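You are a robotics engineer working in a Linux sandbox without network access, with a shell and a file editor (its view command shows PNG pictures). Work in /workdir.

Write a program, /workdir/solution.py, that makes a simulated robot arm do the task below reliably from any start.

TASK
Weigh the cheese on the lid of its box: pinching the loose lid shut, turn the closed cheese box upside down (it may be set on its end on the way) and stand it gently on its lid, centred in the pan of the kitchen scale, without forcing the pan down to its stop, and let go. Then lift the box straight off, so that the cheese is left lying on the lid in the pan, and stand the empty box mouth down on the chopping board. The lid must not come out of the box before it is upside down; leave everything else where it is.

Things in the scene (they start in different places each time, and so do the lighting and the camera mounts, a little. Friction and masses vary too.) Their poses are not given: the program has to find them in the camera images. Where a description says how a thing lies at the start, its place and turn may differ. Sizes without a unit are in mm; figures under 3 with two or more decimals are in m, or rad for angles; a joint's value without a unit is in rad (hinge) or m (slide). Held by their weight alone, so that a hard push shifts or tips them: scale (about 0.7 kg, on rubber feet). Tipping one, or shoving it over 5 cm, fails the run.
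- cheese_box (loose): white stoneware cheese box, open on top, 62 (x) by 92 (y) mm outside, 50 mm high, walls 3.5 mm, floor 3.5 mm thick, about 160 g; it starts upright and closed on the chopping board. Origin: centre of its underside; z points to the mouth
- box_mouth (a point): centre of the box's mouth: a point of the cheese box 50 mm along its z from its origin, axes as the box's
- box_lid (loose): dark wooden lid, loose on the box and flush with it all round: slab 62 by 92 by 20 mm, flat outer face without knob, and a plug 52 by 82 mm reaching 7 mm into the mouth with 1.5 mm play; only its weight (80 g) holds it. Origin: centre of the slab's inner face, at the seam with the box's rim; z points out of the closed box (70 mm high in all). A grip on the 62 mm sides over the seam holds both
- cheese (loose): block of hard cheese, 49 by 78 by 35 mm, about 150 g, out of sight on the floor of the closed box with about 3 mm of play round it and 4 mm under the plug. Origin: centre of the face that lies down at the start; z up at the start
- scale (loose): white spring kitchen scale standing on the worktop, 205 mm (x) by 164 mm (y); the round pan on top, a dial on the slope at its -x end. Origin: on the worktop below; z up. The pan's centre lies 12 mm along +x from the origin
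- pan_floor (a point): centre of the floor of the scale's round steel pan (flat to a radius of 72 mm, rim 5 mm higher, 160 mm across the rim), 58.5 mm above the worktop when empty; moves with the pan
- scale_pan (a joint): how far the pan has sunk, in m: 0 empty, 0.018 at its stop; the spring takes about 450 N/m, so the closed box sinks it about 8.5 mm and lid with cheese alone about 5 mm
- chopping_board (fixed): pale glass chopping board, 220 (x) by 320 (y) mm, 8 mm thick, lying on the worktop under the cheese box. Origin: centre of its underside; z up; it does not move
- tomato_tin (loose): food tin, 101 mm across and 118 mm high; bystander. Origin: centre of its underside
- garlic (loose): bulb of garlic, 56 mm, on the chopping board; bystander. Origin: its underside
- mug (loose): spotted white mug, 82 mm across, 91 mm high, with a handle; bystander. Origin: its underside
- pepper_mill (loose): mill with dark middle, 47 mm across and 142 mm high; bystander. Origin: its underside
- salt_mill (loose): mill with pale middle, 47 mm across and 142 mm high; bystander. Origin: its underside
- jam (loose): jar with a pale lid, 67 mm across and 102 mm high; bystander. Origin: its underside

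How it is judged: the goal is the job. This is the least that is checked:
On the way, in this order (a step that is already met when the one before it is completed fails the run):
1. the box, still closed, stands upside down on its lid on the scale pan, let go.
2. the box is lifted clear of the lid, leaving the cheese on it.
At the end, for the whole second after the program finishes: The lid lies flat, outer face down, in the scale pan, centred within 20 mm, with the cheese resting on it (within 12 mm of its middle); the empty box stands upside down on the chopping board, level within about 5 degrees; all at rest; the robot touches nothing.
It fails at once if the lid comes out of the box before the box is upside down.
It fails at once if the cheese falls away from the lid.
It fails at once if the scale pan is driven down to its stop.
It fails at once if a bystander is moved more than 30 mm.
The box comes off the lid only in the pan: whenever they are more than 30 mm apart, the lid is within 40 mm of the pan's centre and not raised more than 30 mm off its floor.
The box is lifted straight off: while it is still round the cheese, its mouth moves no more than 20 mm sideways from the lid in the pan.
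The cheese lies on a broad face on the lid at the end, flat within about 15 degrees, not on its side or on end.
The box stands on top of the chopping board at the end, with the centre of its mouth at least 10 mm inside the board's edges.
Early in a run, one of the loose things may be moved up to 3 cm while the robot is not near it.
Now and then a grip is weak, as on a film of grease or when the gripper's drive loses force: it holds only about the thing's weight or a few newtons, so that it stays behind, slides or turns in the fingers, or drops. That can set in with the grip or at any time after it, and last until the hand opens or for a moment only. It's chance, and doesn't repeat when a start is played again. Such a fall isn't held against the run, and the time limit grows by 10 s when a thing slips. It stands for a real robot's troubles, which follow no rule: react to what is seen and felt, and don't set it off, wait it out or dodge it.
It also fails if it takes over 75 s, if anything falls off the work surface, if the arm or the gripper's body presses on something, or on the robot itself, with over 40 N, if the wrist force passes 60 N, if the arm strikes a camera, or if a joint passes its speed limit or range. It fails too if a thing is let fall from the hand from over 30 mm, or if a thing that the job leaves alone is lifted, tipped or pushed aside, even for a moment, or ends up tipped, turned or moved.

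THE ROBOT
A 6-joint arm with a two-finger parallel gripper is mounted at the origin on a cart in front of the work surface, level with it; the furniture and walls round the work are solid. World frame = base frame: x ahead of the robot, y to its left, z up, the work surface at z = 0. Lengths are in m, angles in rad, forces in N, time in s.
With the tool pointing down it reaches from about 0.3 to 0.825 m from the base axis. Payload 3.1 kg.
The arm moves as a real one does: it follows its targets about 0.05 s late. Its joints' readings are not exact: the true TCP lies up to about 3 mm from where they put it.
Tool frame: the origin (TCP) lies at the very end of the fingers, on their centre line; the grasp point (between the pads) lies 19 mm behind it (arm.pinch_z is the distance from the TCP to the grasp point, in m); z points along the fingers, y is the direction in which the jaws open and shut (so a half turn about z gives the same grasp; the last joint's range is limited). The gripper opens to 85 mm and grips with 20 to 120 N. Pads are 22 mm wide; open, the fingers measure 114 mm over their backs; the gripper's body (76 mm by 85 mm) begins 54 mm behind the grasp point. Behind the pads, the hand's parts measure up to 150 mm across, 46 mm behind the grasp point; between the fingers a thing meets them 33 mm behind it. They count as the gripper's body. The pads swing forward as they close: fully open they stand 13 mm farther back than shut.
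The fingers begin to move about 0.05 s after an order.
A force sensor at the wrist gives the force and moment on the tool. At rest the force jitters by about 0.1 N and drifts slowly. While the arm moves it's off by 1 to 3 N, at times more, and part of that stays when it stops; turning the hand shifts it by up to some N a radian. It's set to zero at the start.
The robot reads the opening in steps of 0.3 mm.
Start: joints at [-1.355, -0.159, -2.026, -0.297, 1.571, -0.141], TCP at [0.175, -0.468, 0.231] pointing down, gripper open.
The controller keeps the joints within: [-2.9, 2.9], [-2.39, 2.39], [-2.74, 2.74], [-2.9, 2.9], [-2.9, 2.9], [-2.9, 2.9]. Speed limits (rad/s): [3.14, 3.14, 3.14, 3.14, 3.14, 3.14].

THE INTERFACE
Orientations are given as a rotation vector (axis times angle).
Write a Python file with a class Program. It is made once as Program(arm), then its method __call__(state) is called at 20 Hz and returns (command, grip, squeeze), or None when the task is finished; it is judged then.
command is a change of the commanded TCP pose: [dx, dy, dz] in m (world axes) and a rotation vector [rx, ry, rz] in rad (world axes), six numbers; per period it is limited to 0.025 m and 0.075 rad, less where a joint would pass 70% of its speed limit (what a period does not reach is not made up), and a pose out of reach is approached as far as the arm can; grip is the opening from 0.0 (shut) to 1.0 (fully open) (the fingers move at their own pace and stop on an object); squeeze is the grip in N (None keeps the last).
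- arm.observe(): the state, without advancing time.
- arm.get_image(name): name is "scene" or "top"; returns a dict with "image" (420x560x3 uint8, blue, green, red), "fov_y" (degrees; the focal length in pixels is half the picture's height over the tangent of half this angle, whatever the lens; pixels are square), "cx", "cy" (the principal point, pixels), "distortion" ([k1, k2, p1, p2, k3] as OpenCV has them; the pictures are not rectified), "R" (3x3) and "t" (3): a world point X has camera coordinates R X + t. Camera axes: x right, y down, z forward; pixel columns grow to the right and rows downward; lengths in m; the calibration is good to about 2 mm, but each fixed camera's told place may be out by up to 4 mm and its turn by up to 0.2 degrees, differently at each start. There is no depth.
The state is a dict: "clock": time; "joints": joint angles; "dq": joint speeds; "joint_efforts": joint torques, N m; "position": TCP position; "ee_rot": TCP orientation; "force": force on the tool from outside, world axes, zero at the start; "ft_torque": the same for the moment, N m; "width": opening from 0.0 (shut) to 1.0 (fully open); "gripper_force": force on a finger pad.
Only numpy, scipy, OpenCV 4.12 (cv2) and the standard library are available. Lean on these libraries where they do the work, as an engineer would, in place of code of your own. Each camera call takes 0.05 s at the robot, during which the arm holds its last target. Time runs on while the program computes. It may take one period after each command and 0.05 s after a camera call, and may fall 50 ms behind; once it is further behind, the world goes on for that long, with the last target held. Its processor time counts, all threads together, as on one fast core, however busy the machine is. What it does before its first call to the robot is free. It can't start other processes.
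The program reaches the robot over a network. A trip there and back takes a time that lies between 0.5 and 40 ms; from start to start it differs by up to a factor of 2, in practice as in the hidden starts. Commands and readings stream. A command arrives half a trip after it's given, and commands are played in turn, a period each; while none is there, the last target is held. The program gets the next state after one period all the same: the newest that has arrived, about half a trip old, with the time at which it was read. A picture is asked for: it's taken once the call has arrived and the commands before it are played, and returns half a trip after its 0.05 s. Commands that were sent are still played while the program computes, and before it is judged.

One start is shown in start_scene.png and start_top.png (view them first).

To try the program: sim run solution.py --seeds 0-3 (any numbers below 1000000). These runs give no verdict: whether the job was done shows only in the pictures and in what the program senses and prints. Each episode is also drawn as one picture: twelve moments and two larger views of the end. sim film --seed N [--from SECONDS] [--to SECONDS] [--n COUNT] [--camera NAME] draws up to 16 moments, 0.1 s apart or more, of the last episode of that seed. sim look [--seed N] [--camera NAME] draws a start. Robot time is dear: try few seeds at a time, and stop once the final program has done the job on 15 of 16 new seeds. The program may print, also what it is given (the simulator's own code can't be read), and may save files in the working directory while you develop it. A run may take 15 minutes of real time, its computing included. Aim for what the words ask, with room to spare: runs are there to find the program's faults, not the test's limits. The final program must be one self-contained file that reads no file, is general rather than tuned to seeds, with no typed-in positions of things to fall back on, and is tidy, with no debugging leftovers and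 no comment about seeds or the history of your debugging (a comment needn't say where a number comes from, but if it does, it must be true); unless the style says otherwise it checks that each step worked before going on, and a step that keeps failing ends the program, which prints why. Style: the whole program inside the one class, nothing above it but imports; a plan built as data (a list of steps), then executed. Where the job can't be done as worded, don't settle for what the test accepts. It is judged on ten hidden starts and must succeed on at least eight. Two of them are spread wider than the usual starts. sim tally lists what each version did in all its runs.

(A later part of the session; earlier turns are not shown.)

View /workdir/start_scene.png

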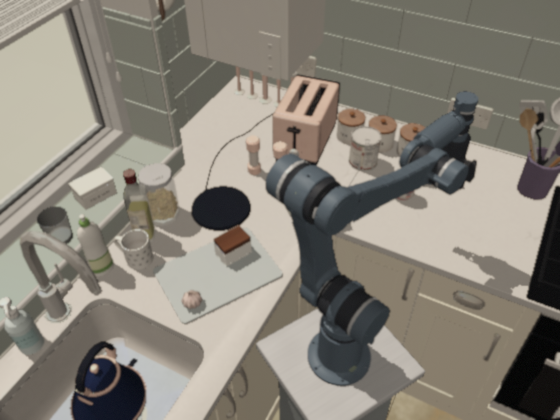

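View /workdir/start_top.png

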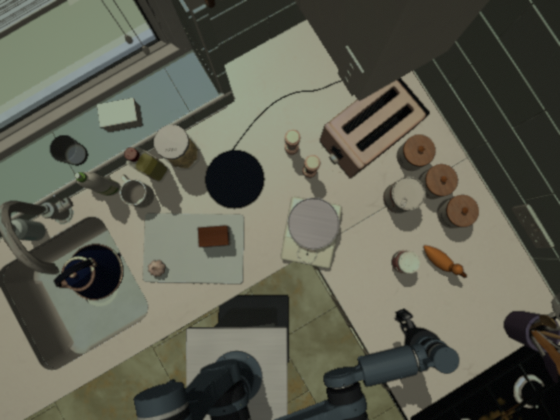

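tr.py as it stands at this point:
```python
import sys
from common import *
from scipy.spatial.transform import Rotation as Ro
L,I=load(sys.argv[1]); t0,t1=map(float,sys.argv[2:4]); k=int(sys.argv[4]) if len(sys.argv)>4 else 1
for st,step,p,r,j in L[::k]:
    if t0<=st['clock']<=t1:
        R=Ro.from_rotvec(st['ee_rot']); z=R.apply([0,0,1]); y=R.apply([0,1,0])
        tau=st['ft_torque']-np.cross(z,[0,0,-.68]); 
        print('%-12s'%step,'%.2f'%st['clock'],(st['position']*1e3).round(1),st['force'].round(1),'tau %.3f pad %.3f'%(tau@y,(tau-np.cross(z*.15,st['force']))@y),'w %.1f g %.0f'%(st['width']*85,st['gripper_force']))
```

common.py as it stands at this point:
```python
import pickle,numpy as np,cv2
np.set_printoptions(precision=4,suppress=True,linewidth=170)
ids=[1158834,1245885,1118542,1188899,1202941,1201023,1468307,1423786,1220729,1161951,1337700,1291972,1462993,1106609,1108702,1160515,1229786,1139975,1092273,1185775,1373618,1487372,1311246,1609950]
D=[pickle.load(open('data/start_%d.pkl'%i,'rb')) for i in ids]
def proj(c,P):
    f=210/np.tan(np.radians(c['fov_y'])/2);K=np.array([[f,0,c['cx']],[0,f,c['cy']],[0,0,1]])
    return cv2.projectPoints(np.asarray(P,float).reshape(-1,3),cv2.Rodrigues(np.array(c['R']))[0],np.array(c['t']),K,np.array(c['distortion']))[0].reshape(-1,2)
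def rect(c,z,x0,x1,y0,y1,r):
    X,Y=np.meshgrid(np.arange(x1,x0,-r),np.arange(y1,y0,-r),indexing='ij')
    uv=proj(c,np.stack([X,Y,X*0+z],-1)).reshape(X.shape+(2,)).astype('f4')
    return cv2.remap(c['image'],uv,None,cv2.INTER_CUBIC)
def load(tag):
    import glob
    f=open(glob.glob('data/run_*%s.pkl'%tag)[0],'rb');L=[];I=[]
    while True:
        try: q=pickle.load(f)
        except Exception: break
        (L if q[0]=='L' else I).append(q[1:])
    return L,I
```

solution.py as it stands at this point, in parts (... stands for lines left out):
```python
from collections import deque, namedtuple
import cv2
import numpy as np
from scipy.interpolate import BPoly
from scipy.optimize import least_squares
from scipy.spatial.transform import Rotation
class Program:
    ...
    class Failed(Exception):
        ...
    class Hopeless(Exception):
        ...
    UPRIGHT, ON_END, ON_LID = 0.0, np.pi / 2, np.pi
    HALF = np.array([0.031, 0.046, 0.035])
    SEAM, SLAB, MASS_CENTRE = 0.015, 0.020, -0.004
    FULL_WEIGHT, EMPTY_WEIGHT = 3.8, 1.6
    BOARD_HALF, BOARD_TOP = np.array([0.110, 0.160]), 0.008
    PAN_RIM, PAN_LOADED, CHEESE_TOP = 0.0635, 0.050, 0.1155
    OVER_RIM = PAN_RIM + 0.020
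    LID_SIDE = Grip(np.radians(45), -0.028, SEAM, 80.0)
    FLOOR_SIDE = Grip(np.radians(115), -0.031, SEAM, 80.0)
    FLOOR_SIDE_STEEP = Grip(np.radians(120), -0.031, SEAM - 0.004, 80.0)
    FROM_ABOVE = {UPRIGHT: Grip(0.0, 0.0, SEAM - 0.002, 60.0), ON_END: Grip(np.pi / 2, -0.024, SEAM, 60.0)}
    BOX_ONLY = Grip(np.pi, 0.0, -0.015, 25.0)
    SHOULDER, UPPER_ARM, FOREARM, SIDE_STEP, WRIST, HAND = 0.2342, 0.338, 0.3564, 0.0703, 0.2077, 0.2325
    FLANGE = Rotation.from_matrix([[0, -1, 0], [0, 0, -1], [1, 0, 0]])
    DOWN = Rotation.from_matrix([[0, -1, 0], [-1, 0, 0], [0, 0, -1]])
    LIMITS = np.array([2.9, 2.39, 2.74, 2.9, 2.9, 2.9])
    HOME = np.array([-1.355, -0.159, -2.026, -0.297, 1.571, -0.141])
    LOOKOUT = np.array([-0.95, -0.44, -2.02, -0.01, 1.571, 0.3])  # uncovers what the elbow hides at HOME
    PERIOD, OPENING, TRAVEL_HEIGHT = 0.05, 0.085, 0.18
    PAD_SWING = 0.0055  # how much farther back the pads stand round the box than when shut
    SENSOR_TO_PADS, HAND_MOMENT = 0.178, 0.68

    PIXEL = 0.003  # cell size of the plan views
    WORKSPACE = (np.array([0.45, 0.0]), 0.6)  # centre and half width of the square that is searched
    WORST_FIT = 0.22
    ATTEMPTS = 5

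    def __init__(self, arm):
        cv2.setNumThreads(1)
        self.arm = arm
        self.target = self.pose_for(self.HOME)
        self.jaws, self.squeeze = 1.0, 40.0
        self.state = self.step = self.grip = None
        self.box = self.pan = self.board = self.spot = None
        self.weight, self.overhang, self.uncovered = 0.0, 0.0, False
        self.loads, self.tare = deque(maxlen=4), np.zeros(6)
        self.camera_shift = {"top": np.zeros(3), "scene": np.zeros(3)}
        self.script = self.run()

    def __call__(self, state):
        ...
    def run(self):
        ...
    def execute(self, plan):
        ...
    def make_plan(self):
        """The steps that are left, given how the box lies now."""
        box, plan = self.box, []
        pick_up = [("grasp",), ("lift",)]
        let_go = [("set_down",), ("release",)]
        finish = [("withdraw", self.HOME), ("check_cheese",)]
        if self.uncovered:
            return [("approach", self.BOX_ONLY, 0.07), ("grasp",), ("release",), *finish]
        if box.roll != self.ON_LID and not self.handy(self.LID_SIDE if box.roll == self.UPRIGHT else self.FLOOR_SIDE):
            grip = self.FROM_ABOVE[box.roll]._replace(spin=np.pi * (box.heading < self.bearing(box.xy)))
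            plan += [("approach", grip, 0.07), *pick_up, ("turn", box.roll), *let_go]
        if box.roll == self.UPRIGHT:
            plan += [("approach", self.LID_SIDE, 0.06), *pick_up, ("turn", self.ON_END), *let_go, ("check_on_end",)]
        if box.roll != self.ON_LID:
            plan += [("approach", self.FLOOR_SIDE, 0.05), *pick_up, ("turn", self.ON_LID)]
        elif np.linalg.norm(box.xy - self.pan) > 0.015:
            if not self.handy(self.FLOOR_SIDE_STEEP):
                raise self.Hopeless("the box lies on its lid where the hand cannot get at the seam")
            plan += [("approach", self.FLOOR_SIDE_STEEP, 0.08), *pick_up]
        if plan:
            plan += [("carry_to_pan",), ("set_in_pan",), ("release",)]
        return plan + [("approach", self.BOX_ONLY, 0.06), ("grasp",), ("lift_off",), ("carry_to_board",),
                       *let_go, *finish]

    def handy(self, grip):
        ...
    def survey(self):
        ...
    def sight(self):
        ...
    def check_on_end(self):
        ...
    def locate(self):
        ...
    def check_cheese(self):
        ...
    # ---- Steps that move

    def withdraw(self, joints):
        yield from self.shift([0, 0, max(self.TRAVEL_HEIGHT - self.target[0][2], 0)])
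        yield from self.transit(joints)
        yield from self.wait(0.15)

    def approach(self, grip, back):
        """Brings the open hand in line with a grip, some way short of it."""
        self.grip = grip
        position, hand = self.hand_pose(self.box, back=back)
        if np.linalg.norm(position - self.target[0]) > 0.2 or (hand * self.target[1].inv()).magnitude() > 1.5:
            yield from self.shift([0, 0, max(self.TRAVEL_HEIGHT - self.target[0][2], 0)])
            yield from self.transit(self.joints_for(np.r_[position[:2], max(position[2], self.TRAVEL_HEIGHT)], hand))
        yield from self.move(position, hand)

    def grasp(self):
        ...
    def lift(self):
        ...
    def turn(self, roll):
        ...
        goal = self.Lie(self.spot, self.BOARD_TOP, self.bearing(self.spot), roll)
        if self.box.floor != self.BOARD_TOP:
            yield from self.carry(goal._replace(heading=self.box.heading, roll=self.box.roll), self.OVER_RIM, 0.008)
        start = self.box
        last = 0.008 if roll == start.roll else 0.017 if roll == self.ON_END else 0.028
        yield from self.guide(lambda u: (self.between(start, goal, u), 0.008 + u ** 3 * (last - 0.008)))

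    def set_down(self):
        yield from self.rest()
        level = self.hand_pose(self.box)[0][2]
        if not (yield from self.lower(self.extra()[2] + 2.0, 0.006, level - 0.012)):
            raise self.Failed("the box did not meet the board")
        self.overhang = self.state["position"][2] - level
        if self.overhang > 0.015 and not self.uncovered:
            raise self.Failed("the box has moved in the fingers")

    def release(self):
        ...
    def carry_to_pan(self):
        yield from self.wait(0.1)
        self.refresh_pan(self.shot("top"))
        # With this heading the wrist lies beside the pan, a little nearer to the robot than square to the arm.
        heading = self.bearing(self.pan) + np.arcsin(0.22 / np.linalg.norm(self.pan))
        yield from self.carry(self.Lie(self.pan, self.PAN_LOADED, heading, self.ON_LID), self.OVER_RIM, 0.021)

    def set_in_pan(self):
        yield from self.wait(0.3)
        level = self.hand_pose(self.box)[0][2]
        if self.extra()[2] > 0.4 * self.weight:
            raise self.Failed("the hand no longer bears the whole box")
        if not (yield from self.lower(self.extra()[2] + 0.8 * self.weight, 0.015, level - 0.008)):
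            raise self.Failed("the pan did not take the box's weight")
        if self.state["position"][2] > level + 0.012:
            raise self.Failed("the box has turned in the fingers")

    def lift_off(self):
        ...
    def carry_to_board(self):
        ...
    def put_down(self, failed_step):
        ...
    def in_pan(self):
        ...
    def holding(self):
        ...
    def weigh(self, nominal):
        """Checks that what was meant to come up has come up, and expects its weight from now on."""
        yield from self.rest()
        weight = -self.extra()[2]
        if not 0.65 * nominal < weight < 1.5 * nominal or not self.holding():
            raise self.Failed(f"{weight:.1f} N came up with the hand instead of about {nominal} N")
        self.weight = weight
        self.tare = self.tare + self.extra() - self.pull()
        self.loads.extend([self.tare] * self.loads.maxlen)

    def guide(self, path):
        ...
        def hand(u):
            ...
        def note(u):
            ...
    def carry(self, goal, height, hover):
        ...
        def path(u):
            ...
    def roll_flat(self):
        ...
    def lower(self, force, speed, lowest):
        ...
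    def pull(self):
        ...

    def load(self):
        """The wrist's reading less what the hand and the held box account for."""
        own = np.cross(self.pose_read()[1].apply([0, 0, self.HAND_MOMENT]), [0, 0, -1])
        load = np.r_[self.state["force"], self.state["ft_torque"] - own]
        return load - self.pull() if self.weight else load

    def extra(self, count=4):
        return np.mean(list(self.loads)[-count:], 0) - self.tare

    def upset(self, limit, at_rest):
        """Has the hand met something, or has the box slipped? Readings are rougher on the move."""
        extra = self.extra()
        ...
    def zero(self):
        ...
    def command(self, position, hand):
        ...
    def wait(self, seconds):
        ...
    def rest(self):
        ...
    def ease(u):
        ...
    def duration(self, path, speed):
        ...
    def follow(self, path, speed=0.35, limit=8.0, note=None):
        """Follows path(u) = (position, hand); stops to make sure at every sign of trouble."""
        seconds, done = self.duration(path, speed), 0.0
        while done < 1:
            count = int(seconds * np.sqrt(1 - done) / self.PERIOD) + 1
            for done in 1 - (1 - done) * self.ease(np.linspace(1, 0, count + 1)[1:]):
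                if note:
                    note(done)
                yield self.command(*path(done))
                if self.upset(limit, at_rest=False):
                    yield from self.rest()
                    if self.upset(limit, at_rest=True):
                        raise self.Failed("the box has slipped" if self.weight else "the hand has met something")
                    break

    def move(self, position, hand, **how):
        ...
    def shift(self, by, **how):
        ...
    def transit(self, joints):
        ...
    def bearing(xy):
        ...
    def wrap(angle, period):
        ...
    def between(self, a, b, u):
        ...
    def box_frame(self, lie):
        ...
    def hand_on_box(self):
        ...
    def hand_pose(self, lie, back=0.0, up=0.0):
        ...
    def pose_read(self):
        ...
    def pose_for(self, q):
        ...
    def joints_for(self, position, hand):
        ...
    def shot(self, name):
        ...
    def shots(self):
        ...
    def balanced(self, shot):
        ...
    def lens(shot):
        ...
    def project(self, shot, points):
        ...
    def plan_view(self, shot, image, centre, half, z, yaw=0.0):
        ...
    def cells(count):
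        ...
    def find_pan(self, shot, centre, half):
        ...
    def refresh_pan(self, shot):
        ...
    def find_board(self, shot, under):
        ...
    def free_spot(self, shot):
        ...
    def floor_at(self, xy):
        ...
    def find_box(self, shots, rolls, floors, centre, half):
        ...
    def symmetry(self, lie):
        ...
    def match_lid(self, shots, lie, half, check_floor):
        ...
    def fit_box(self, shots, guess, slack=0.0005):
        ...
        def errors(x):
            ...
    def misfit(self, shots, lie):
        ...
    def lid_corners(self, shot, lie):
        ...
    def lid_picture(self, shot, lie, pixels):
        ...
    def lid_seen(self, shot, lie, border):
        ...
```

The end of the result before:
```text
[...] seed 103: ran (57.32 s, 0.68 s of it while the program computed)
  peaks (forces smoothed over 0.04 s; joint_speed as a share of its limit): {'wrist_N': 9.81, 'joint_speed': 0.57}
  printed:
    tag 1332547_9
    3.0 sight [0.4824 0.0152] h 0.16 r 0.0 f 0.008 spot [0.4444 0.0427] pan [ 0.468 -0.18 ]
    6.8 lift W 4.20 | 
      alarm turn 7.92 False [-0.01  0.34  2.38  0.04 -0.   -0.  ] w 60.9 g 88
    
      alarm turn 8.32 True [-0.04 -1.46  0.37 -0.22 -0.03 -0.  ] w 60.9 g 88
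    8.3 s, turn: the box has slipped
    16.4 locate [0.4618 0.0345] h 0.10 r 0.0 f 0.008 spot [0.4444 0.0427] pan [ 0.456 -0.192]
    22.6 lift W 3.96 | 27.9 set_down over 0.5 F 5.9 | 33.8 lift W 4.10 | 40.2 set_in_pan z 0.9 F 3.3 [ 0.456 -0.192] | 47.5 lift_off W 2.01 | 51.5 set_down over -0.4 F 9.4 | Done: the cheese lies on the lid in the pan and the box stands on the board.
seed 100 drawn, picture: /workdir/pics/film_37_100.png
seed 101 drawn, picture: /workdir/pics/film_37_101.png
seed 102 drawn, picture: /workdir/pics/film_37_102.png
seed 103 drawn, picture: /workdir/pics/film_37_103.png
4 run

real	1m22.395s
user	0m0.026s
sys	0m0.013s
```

```bash
cd /workdir; python3 tr.py _9 7 9; python3 tr.py _8 17.3 18.4; python3 tr.py _8 31 32;  python3 -c "
from common import *
for tag in ('_6','_9'):
  L,I=load(tag); last=None
  for st,step,p,r,j in L:
    if step!=last: print('%.1f %s'%(st['clock'],step),end=', '); last=step
  print()
"
```

View /workdir/pics/film_37_103.png

```text
turn         7.03 [485.7   3.   53. ] [ 1.4 -0.9 -4. ] tau 0.609 pad 0.075 w 60.9 g 87
turn         7.08 [484.8   3.4  54.1] [-0.3  0.2 -5.2] tau 0.643 pad 0.159 w 60.9 g 87
turn         7.12 [484.    3.9  55.7] [-1.1 -0.1 -3.4] tau 0.596 pad 0.276 w 60.9 g 87
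turn         7.17 [483.2   4.5  57.7] [ 0.1 -0.7 -4.3] tau 0.576 pad 0.101 w 60.9 g 87
turn         7.22 [482.2   5.3  59.8] [ 0.4 -0.8 -4.9] tau 0.546 pad 0.017 w 60.9 g 87
turn         7.28 [481.2   6.1  62.1] [ 0.5 -0.4 -4.9] tau 0.517 pad 0.060 w 60.9 g 87
turn         7.33 [480.    7.1  64.5] [ 1.7 -1.5 -3.7] tau 0.501 pad -0.004 w 60.9 g 87
turn         7.38 [478.8   8.1  67. ] [ 2.6 -1.4 -4.7] tau 0.449 pad -0.105 w 60.9 g 87
turn         7.42 [477.4   9.3  69.5] [ 0.2  0.2 -4.2] tau 0.403 pad 0.164 w 60.9 g 88
turn         7.47 [476.   10.5  71.9] [-0.3  0.3 -4.8] tau 0.358 pad 0.149 w 60.9 g 88
turn         7.53 [474.5  11.9  74.3] [-0.4 -0.7 -3.4] tau 0.315 pad 0.080 w 60.9 g 88
turn         7.58 [473.   13.4  76.5] [-0.8 -1.3 -4.3] tau 0.266 pad -0.063 w 60.9 g 88
turn         7.62 [471.4  14.9  78.6] [-0.5 -1.9 -3.4] tau 0.172 pad -0.189 w 60.9 g 88
turn         7.67 [469.8  16.5  80.5] [-0.2 -2.5 -2.1] tau 0.155 pad -0.245 w 60.9 g 88
turn         7.72 [468.1  18.2  82.1] [-1.  -0.7 -4.1] tau 0.066 pad -0.049 w 60.9 g 88
turn         7.78 [466.5  19.9  83.5] [ 1.5 -1.3 -2.3] tau 0.015 pad -0.205 w 60.9 g 88
turn         7.83 [464.8  21.9  84.7] [-0.7 -0.9 -1.7] tau 0.016 pad -0.082 w 60.9 g 88
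turn         7.88 [463.2  25.1  85.9] [-0.3  1.9 -1.9] tau -0.467 pad -0.138 w 60.9 g 88
turn         7.92 [462.1  27.6  88.1] [-0.9 -0.2 -1.8] tau -0.127 pad -0.083 w 60.9 g 88
turn         7.97 [460.9  30.4  89.4] [ 1.1  0.  -2.3] tau -0.180 pad -0.106 w 60.9 g 88
turn         8.03 [458.8  36.6  88.6] [-2.4  8.4 -3.7] tau -1.200 pad 0.203 w 60.9 g 88
turn         8.07 [458.5  34.8  88.6] [-1.2 -2.2 -5.9] tau -0.024 pad -0.051 w 60.9 g 88
turn         8.12 [459.4  30.9  89.3] [-0.7 -0.9 -4.3] tau -0.226 pad -0.149 w 60.9 g 88
turn         8.18 [459.3  28.5  89.1] [ 0.4 -4.8 -3.5] tau 0.257 pad -0.262 w 60.9 g 88
turn         8.22 [458.4  30.1  87.9] [-0.3 -2.4 -3.5] tau 0.093 pad -0.085 w 60.9 g 88
turn         8.28 [457.7  31.3  87. ] [-0.3 -0.3 -4.4] tau -0.273 pad -0.111 w 60.9 g 88
put_down     8.32 [457.3  32.   86.4] [-0.4 -0.1 -4.3] tau -0.290 pad -0.102 w 60.9 g 88
put_down     8.38 [457.   32.2  85.9] [-0.4 -0.6 -3.9] tau -0.280 pad -0.177 w 60.9 g 88
put_down     8.43 [456.8  32.1  85.5] [ 0.1 -0.6 -4. ] tau -0.262 pad -0.158 w 60.9 g 88
put_down     8.47 [456.6  31.9  85.2] [ 0.1 -0.4 -4. ] tau -0.265 pad -0.140 w 60.9 g 88
put_down     8.53 [456.5  31.9  85. ] [ 0.   0.2 -3.9] tau -0.267 pad -0.061 w 60.9 g 88
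put_down     8.57 [456.4  31.7  84.8] [-0.3 -0.5 -4.2] tau -0.252 pad -0.118 w 60.9 g 88
put_down     8.62 [456.3  31.7  84.7] [-0.2 -0.1 -4.3] tau -0.261 pad -0.076 w 60.9 g 88
put_down     8.68 [456.3  31.6  84.6] [-0.1 -0.2 -4.4] tau -0.272 pad -0.091 w 60.9 g 88
put_down     8.72 [456.2  31.6  84.5] [-0.2 -0.3 -4.3] tau -0.278 pad -0.114 w 60.9 g 88
put_down     8.78 [456.2  31.5  84.5] [-0.1 -0.1 -4.2] tau -0.256 pad -0.068 w 60.9 g 88
put_down     8.82 [456.1  31.9  84.2] [-0.7  1.6 -4.3] tau -0.222 pad 0.215 w 60.9 g 88
put_down     8.88 [455.9  31.4  83. ] [-0.6 -0.5 -5.2] tau -0.179 pad -0.016 w 60.9 g 88
put_down     8.93 [456.3  30.5  82.9] [-0.3  0.2 -5. ] tau -0.225 pad 0.013 w 60.9 g 88
put_down     8.97 [456.8  30.2  83.3] [ 0.   0.7 -3. ] tau -0.175 pad 0.040 w 60.9 g 88
turn         17.30 [426.4  76.8  76.1] [ 1.1  0.2 -4.2] tau -0.058 pad -0.122 w 60.9 g 88
turn         17.35 [426.7  76.7  76.2] [ 0.3 -1.2 -3.5] tau -0.085 pad -0.296 w 60.9 g 88
turn         17.40 [426.5  77.4  75.6] [ 0.5 -0.7 -3.6] tau -0.069 pad -0.192 w 60.9 g 88
turn         17.45 [425.7  78.3  74.1] [ 0.3 -2.  -3.1] tau -0.180 pad -0.455 w 60.9 g 88
turn         17.50 [424.2  78.   71.8] [ 0.4 -0.2 -4.6] tau -0.277 pad -0.238 w 60.9 g 88
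turn         17.55 [422.6  77.3  69.1] [ 1.  -0.8 -3. ] tau -0.309 pad -0.367 w 60.9 g 88
turn         17.60 [422.1  76.5  67.2] [ 0.1  0.9 -3.8] tau -0.363 pad -0.095 w 60.9 g 88
turn         17.65 [422.3  75.7  65.9] [ 0.8  0.1 -2.5] tau -0.386 pad -0.275 w 60.9 g 88
turn         17.70 [423.   74.9  64.9] [ 0.  -0.5 -2.2] tau -0.448 pad -0.402 w 60.9 g 88
turn         17.75 [424.   74.1  64.1] [ 0.6  0.9 -0.4] tau -0.434 pad -0.298 w 60.9 g 88
turn         17.80 [424.1  73.   62.4] [ 0.7  2.4 -1.1] tau -0.499 pad -0.122 w 60.9 g 88
turn         17.85 [423.9  72.   60.3] [-0.5 -0.5 -2.2] tau -0.380 pad -0.259 w 60.9 g 88
turn         17.90 [422.3  74.7  57.9] [-2.   0.3 -6.5] tau -0.753 pad -0.153 w 60.9 g 88
turn         17.95 [422.4  75.1  58.2] [-1.5  1.6 -3.5] tau -0.846 pad -0.326 w 60.9 g 88
turn         18.00 [424.   71.4  59.5] [-0.5  1.5 -2.8] tau -0.533 pad -0.105 w 60.9 g 88
turn         18.05 [424.6  68.9  59.6] [ 0.8 -2.9 -2.4] tau -0.157 pad -0.329 w 60.9 g 88
turn         18.10 [424.1  70.   59.3] [ 0.3  0.5 -2.9] tau -0.470 pad -0.160 w 60.9 g 88
turn         18.15 [423.7  70.9  58.8] [ 0.1  0.7 -4.4] tau -0.611 pad -0.157 w 60.9 g 88
turn         18.20 [423.5  71.3  58.6] [-0.1  0.6 -3.8] tau -0.605 pad -0.205 w 60.9 g 88
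turn         18.25 [423.4  71.4  58.4] [-0.   0.3 -3.7] tau -0.594 pad -0.248 w 60.9 g 88
turn         18.30 [423.4  70.8  58.2] [ 0.1 -0.4 -3.5] tau -0.610 pad -0.356 w 60.9 g 88
turn         18.35 [423.3  69.5  57.8] [-0.1 -0.3 -3.5] tau -0.620 pad -0.355 w 60.9 g 88
turn         18.40 [423.6  67.5  57.5] [ 0.5 -0.5 -3.7] tau -0.570 pad -0.313 w 60.9 g 88
carry_to_board 31.03 [ 514.  -186.9  151.3] [ 0.5  0.2 -2.6] tau 0.078 pad 0.100 w 61.5 g 30
carry_to_board 31.08 [ 509.8 -176.   151.1] [-0.6 -0.7 -1.9] tau 0.071 pad -0.035 w 61.5 g 30
carry_to_board 31.13 [ 504.9 -162.5  151.3] [-0.9 -1.8 -1.3] tau 0.083 pad -0.185 w 61.5 g 30
carry_to_board 31.18 [ 498.9 -146.3  151.3] [-0.8 -1.3 -0.1] tau 0.068 pad -0.120 w 61.5 g 30
carry_to_board 31.23 [ 492.  -127.8  151. ] [ 0.8 -0.9 -2.1] tau 0.059 pad -0.075 w 61.5 g 30
carry_to_board 31.28 [ 484.6 -107.6  150.3] [-0.2 -2.8 -3.1] tau 0.024 pad -0.393 w 61.5 g 30
carry_to_board 31.33 [476.7 -86.3 149.2] [ 0.9 -2.4 -1.3] tau 0.002 pad -0.363 w 61.5 g 30
carry_to_board 31.38 [468.8 -64.8 147.2] [ 1.8 -0.2 -0.5] tau -0.021 pad -0.066 w 61.5 g 30
carry_to_board 31.43 [461.1 -43.4 144.1] [-0.3 -0.2 -1.5] tau -0.038 pad -0.072 w 61.5 g 30
carry_to_board 31.48 [454.  -22.  139.7] [-0.4  0.1  0.1] tau -0.011 pad 0.013 w 61.5 g 30
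carry_to_board 31.53 [447.7   0.  133.7] [ 2.2 11.1  0.7] tau -1.226 pad 0.419 w 61.5 g 30
carry_to_board 31.58 [441.8  13.9 126. ] [ 0.2 -0.4  1.2] tau 0.052 pad -0.002 w 61.5 g 30
carry_to_board 31.63 [436.4  22.7 119.6] [-3.4  8.2 -4.5] tau -0.745 pad 0.490 w 61.5 g 30
carry_to_board 31.68 [437.5  20.9 120.7] [-0.3 -1.4 -1.5] tau 0.004 pad -0.213 w 61.5 g 30
carry_to_board 31.73 [438.5  19.2 121.7] [ 1.2 -0.5 -0.2] tau 0.010 pad -0.071 w 61.5 g 30
carry_to_board 31.78 [438.1  18.3 120.8] [-0.3 -0.3 -2.1] tau 0.026 pad -0.021 w 61.5 g 30
carry_to_board 31.83 [438.3  17.9 120.8] [ 0.1  0.1 -0.8] tau 0.002 pad 0.017 w 61.5 g 30
carry_to_board 31.88 [438.1  17.5 120.2] [-0.4  0.4 -2.3] tau -0.015 pad 0.046 w 61.5 g 30
carry_to_board 31.93 [438.1  17.1 120. ] [ 0.1  0.1 -1.6] tau -0.007 pad 0.004 w 61.5 g 30
carry_to_board 31.98 [438.1  16.7 119.7] [ 0.  -0.6 -1.6] tau -0.011 pad -0.095 w 61.5 g 30
0.0 survey, 0.0 sight, 3.2 approach, 3.9 grasp, 6.3 lift, 7.0 turn, 8.8 set_down, 11.9 release, 13.3 check_on_end, 13.3 approach, 14.8 grasp, 17.1 lift, 17.8 turn, 19.6 carry_to_pan, 21.8 set_in_pan, 23.6 release, 25.1 approach, 26.4 grasp, 29.3 lift_off, 30.9 carry_to_board, 33.4 set_down, 35.2 release, 36.6 withdraw, 39.5 check_cheese, 
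0.0 survey, 0.0 sight, 3.0 approach, 3.7 grasp, 6.1 lift, 6.8 turn, 8.3 put_down, 12.3 release, 13.7 locate, 16.4 approach, 19.5 grasp, 21.9 lift, 22.6 turn, 24.4 set_down, 27.9 release, 29.3 check_on_end, 29.4 approach, 30.9 grasp, 33.1 lift, 33.8 turn, 35.6 carry_to_pan, 38.3 set_in_pan, 40.2 release, 41.6 approach, 42.9 grasp, 45.9 lift_off, 47.5 carry_to_board, 49.9 set_down, 51.5 release, 53.0 withdraw, 55.9 check_cheese,
```

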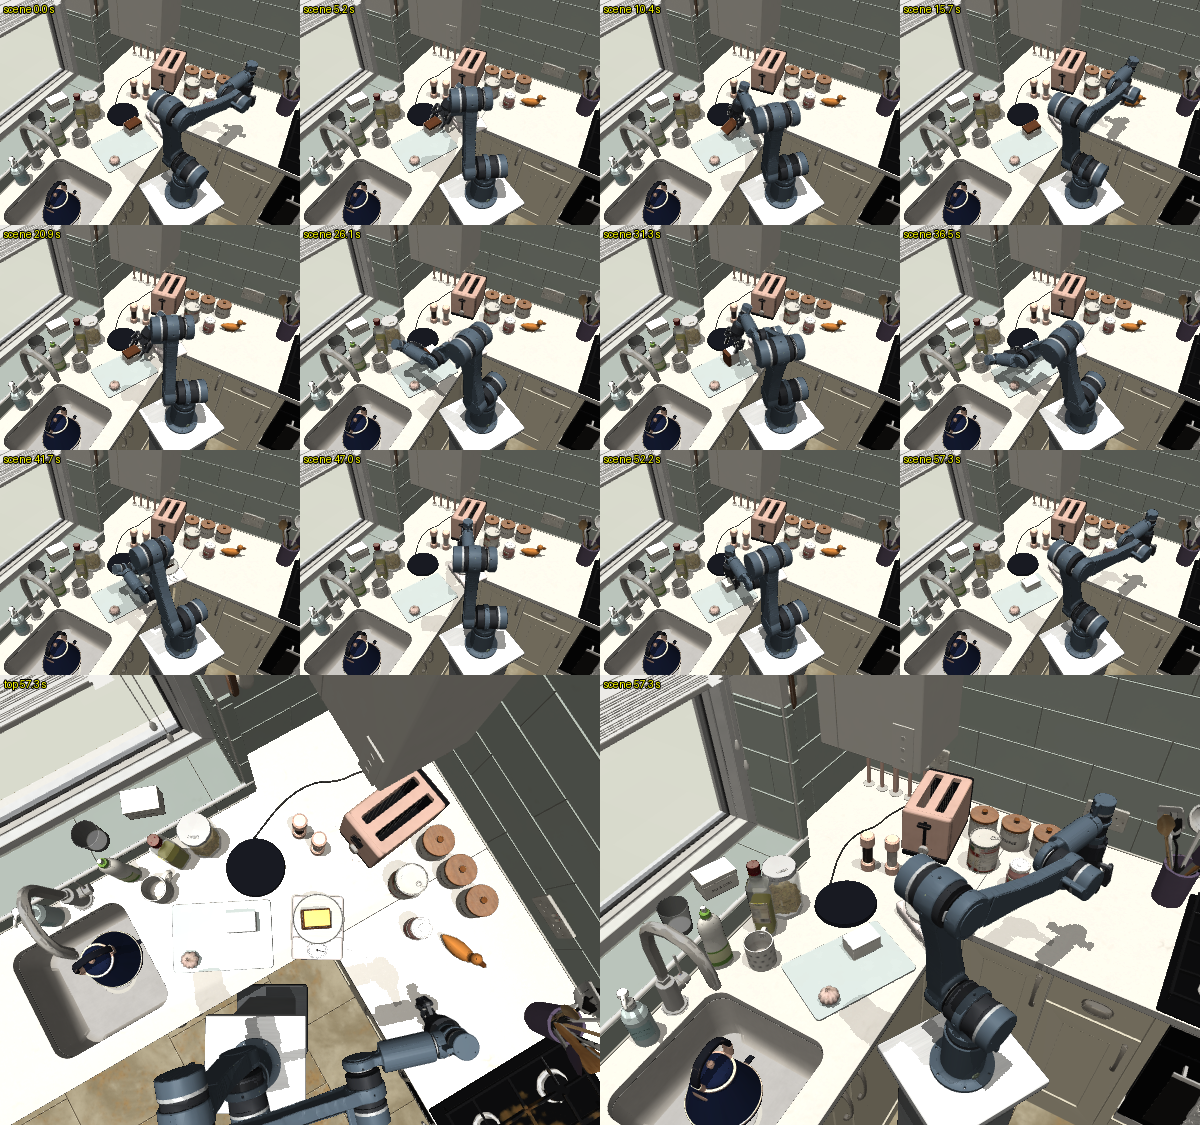

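```bash
cd /workdir; cat > edit4.py <<'EOF'
s=open('solution.py').read()
def cut(a,b,new):
    global s
    i=s.index(a); j=s.index(b,i); s=s[:i]+new+s[j:]
def rep(a,b):
    global s
    assert s.count(a)==1,a
    s=s.replace(a,b)
rep("deque(maxlen=4)","deque(maxlen=5)")
cut("    def extra(","    def zero(",'''    def extra(self, count=5):
        """The unexplained load of the last periods; the median ignores single jolts."""
        return np.median(list(self.loads)[-count:], 0) - self.tare

    def upset(self, limit, at_rest):
        """Has the hand met something, or has the box slipped? Readings are rougher on the move."""
        extra = self.extra()
        if self.weight:
            force, moment = (1.7, 0.2) if at_rest else (2.7, 0.25)
            if not self.holding() or extra[2] > force or np.linalg.norm(extra[3:]) > moment:
                return True
        return np.linalg.norm(self.extra(5 if at_rest else 3)[:3]) > limit

    def verify(self, limit=8.0):
        """Comes to rest and fails if the trouble lasts."""
        yield from self.rest()
        if self.upset(limit, at_rest=True):
            yield from self.wait(0.3)
        if self.upset(limit, at_rest=True):
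            raise self.Failed("the box has slipped" if self.weight else "the hand has met something")

''')
cut("        seconds, done = self","    def move(",'''        def advance(u):
            if note:
                note(u)
            return self.command(*path(u))

        seconds, done = self.duration(path, speed), 0.0
        while done < 1:
            count = int(seconds * np.sqrt(1 - done) / self.PERIOD) + 1
            for u in 1 - (1 - done) * self.ease(np.linspace(1, 0, count + 1)[1:]):
                stride, done = u - done, u
                yield advance(done)
                if self.upset(limit, at_rest=False):
                    for braking in (0.6, 0.25) if self.weight else ():
                        done = min(done + braking * stride, 1.0)
                        yield advance(done)
                    yield from self.verify(limit)
                    break

''')
rep('''    def set_down(self):
        yield from self.rest()''','''    def set_down(self):
        yield from self.verify()''')
rep('''        yield from self.wait(0.1)
        self.refresh_pan(self.shot("top"))''','''        self.refresh_pan(self.shot("top"))
        yield from self.wait(0.15)
        if self.upset(8.0, at_rest=True):
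            yield from self.verify()''')
rep('''        yield from self.wait(0.3)
        level = self.hand_pose(self.box)[0][2]
        if self.extra()[2] > 0.4 * self.weight:
            raise self.Failed("the hand no longer bears the whole box")
''','''        yield from self.verify()
        level = self.hand_pose(self.box)[0][2]
''')
rep("0.65 * nominal < weight < 1.5 * nominal","0.6 * nominal < weight < nominal + 1.6")
rep('finish = [("withdraw", self.HOME), ("check_cheese",)]','finish = [("check_cheese",), ("retire",)]')
rep('''    def approach(self''','''    def retire(self):
        """The hand is already clear of everything; it goes home if there is time to spare."""
        if self.state["clock"] < self.TIME_LIMIT - 8:
            yield from self.withdraw(self.HOME)

    def approach(self''')
rep("    ATTEMPTS = 5\n","    ATTEMPTS, TIME_LIMIT = 5, 75.0\n")
open('solution.py','w').write(s)
EOF
python3 edit4.py
cat > t5.py <<'E'
from common import *; from solution import Program; import sys,collections
from scipy.spatial.transform import Rotation as Ro
class A: pinch_z=.0187
for tag in sys.argv[1:]:
    L,I=load(tag); P=Program(A); last=None; mx=collections.OrderedDict(); k=0
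    for i,(st,step,p,r,j) in enumerate(L):
        P.state=st
        if step!=last:
            if last=='grasp': P.grip=[P.LID_SIDE,P.FLOOR_SIDE,P.BOX_ONLY][min(k,2)]; k+=1
            if last=='lift': P.weight=-P.extra()[2]; P.tare=P.tare+P.extra()-P.pull(); P.loads.extend([P.tare]*5)
            if step=='release': P.weight=0
        last=step; P.loads.append(P.load())
        if step=='grasp' and j==1: P.tare=P.tare+P.extra()
        if P.weight and step in('turn','carry_to_pan'):
            e=P.extra(); mx[(k,step)]=np.maximum(mx.get((k,step),0),[e[2],np.linalg.norm(e[3:]),np.linalg.norm(P.extra(3)[:3])])
    print(tag,{a:b.round(2).tolist() for a,b in mx.items()})
E
python3 t5.py _2 _3 _4 _5 _6 _7 _8
cat > inj.py <<'E'
class Program(Program):
    # emulated weak grips: (step, nth occurrence, delay, duration or None)
    def __call__(s,st):
        r=super().__call__(st)
        if not hasattr(s,'cnt'): s.cnt={}; s.prev=None; s.until=-1; s.todo=list(EVENTS)
        if s.step!=s.prev: s.cnt[s.step]=s.cnt.get(s.step,0)+1; s.t0=st['clock']; s.prev=s.step
        for e in list(s.todo):
            if e[0]==s.step and s.cnt[s.step]==e[1] and st['clock']-s.t0>=e[2]:
                s.todo.remove(e); s.until=st['clock']+(e[3] or 99); print('\n  INJECT',e,st['clock'])
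        if s.jaws==1: s.until=-1
        if r and st['clock']<s.until: return r[0],GAP/85,r[2]
        return r
E
cat > slip.sh <<'E'
(cat solution.py devwrap.py verbose.py inj.py; echo "EVENTS=$2"; echo "GAP=${3:-61.8}") > dev_$1.py; sim run dev_$1.py --seeds $1; rm dev_$1.py
E
sh slip.sh 110 "[('lift',1,0,None),('lift_off',1,0,None)]"
```

```text
_2 {(1, 'turn'): [0.85, 0.07, 1.65], (2, 'turn'): [0.66, 0.05, 1.75], (2, 'carry_to_pan'): [0.46, 0.05, 2.28]}
_3 {(1, 'turn'): [1.47, 0.05, 2.56], (2, 'turn'): [0.61, 0.08, 2.31], (2, 'carry_to_pan'): [0.0, 0.07, 4.05]}
_4 {(1, 'turn'): [0.61, 0.07, 1.69], (2, 'turn'): [0.72, 0.06, 2.26], (2, 'carry_to_pan'): [0.0, 0.07, 2.28]}
_5 {(1, 'turn'): [0.43, 0.07, 2.23], (2, 'turn'): [1.24, 0.05, 2.33], (2, 'carry_to_pan'): [1.26, 0.06, 2.44]}
_6 {(1, 'turn'): [0.42, 0.13, 2.1], (2, 'turn'): [0.76, 0.07, 2.47], (2, 'carry_to_pan'): [0.45, 0.11, 3.07]}
_7 {(1, 'turn'): [0.91, 0.07, 2.69], (2, 'turn'): [0.6, 0.1, 1.98], (2, 'carry_to_pan'): [0.48, 0.16, 3.38]}
_8 {(1, 'turn'): [1.08, 0.07, 1.63], (2, 'turn'): [1.68, 0.05, 2.89], (2, 'carry_to_pan'): [0.76, 0.06, 2.03]}
seed 110: ran (61.78 s, 1.03 s of it while the program computed)
  peaks (forces smoothed over 0.04 s; joint_speed as a share of its limit): {'wrist_N': 5.9, 'joint_speed': 0.59}
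  printed:
    tag 1475175_10
    3.2 sight [0.4652 0.0784] h 0.14 r 0.0 f 0.008 spot [0.4502 0.0335] pan [ 0.504 -0.213]
    
      INJECT ('lift', 1, 0, None) 6.3
    7.0 s, lift: 0.6 N came up with the hand instead of about 3.8 N
    12.2 locate [0.463  0.0795] h 0.12 r 0.0 f 0.008 spot [0.4502 0.0335] pan [ 0.522 -0.234]
    18.6 lift W 3.91 | 22.8 set_down over 6.6 F 5.4 | 28.7 lift W 4.33 | 34.7 set_in_pan z 1.9 F 4.1 [ 0.522 -0.234] | 
      INJECT ('lift_off', 1, 0, None) 40.375
    41.3 s, lift_off: 0.8 N came up with the hand instead of about 1.6 N
    45.2 locate [ 0.5176 -0.2346] h -0.03 r 3.1 f 0.050 spot [0.4502 0.0335] pan [ 0.522 -0.234]
    51.9 lift_off W 1.62 | 56.0 set_down over -0.5 F 5.9 | Done: the cheese lies on the lid in the pan and the box stands on the board.
seed 110 drawn, picture: /workdir/pics/film_38_110.png
1 run
```

```bash
cd /workdir; sed -i 's/else (2.7, 0.25)/else (2.3, 0.25)/' solution.py
sh slip.sh 111 "[('turn',1,0.9,None),('lift',3,0,None)]" ; sh slip.sh 112 "[('turn',2,0.55,None),('set_in_pan',1,0.2,None)]"; sh slip.sh 113 "[('turn',2,1.2,None)]"; sh slip.sh 114 "[('turn',1,1.4,0.25),('carry_to_pan',1,0.8,0.2)]"
```

```text
seed 111: ran (2.65 s, 0.28 s of it while the program computed)
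  peaks (forces smoothed over 0.04 s; joint_speed as a share of its limit): {'wrist_N': 0.07, 'joint_speed': 0.0}
  printed:
    tag 1021235_11
    0.0 s, survey: the scale's pan is not to be seen
    0.3 s, survey: the scale's pan is not to be seen
    0.6 s, survey: the scale's pan is not to be seen
    0.8 s, survey: the scale's pan is not to be seen
    1.1 s, survey: the scale's pan is not to be seen
    Giving up at survey: 5 attempts have failed
seed 111 drawn, picture: /workdir/pics/film_39_111.png
1 run
seed 112: ran (53.09 s, 1.27 s of it while the program computed)
  peaks (forces smoothed over 0.04 s; joint_speed as a share of its limit): {'wrist_N': 23.95, 'joint_speed': 0.6}
  printed:
    tag 992093_12
    3.0 sight [0.4288 0.0619] h -0.24 r 0.0 f 0.008 spot [0.4248 0.0502] pan [ 0.525 -0.237]
    6.8 lift W 3.82 | 11.9 set_down over 1.6 F 4.5 | 17.8 lift W 4.14 | 
      INJECT ('turn', 2, 0.55, None) 18.4333
    
      alarm turn 18.73 False [-0.62 -1.65  4.37 -0.41 -0.03  0.01] w 61.7 g 0
    
      alarm turn 19.23 True [ 0.07 -0.27  4.8  -0.52 -0.06  0.01] w 61.7 g 0
    
      alarm turn 19.53 True [ 0.12  0.2   4.18 -0.44 -0.12  0.04] w 61.7 g 0
    19.5 s, turn: the box has slipped
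    28.2 locate [0.4264 0.0575] h 0.12 r 1.6 f 0.008 spot [0.4248 0.0502] pan [ 0.531 -0.225]
    34.3 lift W 3.58 | 
      INJECT ('set_in_pan', 1, 0.2, None) 38.6167
    39.1 s, set_in_pan: the box has turned in the fingers
    Giving up at locate: the box has come open or lies on its side
seed 112 drawn, picture: /workdir/pics/film_40_112.png
1 run
seed 113: ran (30.12 s, 1.05 s of it while the program computed)
  peaks (forces smoothed over 0.04 s; joint_speed as a share of its limit): {'wrist_N': 9.92, 'joint_speed': 0.57}
  printed:
    tag 1431571_13
    3.3 sight [0.4485 0.1079] h -0.22 r 0.0 f 0.008 spot [0.4304 0.0539] pan [ 0.573 -0.192]
    7.2 lift W 4.16 | 12.3 set_down over 1.8 F 4.5 | 18.2 lift W 3.83 | 
      INJECT ('turn', 2, 1.2, None) 19.3667
    
      alarm turn 19.62 False [-0.73  1.    1.68 -0.53 -0.04 -0.05] w 61.7 g 1
    
      alarm turn 20.12 True [-0.04  0.92  3.46 -0.73 -0.12 -0.02] w 61.7 g 0
    
      alarm turn 20.42 True [-0.15  0.67  3.43 -0.72 -0.11 -0.02] w 61.7 g 0
    20.4 s, turn: the box has slipped
    Giving up at locate: the box has come open or lies on its side
seed 113 drawn, picture: /workdir/pics/film_41_113.png
1 run
seed 114: ran (40.23 s, 1.23 s of it while the program computed)
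  peaks (forces smoothed over 0.04 s; joint_speed as a share of its limit): {'wrist_N': 19.73, 'joint_speed': 0.55}
  printed:
    tag 1322454_14
    3.0 sight [0.4766 0.0483] h 0.03 r 0.0 f 0.008 spot [0.4476 0.0172] pan [ 0.498 -0.312]
    6.8 lift W 3.96 | 
      INJECT ('turn', 1, 1.4, 0.25) 8.275
    
      alarm turn 8.62 False [ 0.36  0.55  1.03 -0.26  0.01 -0.02] w 61.5 g 23
    
      alarm turn 9.12 True [ 0.36  1.87  9.69 -1.3  -0.08 -0.02] w 60.9 g 87
    
      alarm turn 9.43 True [-0.03  2.15 10.14 -1.29 -0.08 -0.02] w 60.9 g 87
    9.4 s, turn: the box has slipped
    14.9 locate [0.4448 0.0378] h 0.01 r 1.6 f 0.008 spot [0.4476 0.0172] pan [ 0.501 -0.339]
    21.0 lift W 3.25 | 
      INJECT ('carry_to_pan', 1, 0.8, 0.2) 23.6583
    
      alarm carry_to_pan 23.91 False [ 0.29  1.63  0.2  -0.28  0.    0.02] w 61.7 g 16
    
      alarm carry_to_pan 24.41 True [ 0.06  0.38  1.73 -0.34  0.02  0.01] w 60.6 g 87
    
      alarm carry_to_pan 24.71 True [ 0.15  0.12  1.6  -0.34  0.03  0.01] w 60.6 g 87
    24.7 s, carry_to_pan: the box has slipped
    Giving up at locate: the box has come open or lies on its side
seed 114 drawn, picture: /workdir/pics/film_42_114.png
1 run
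```

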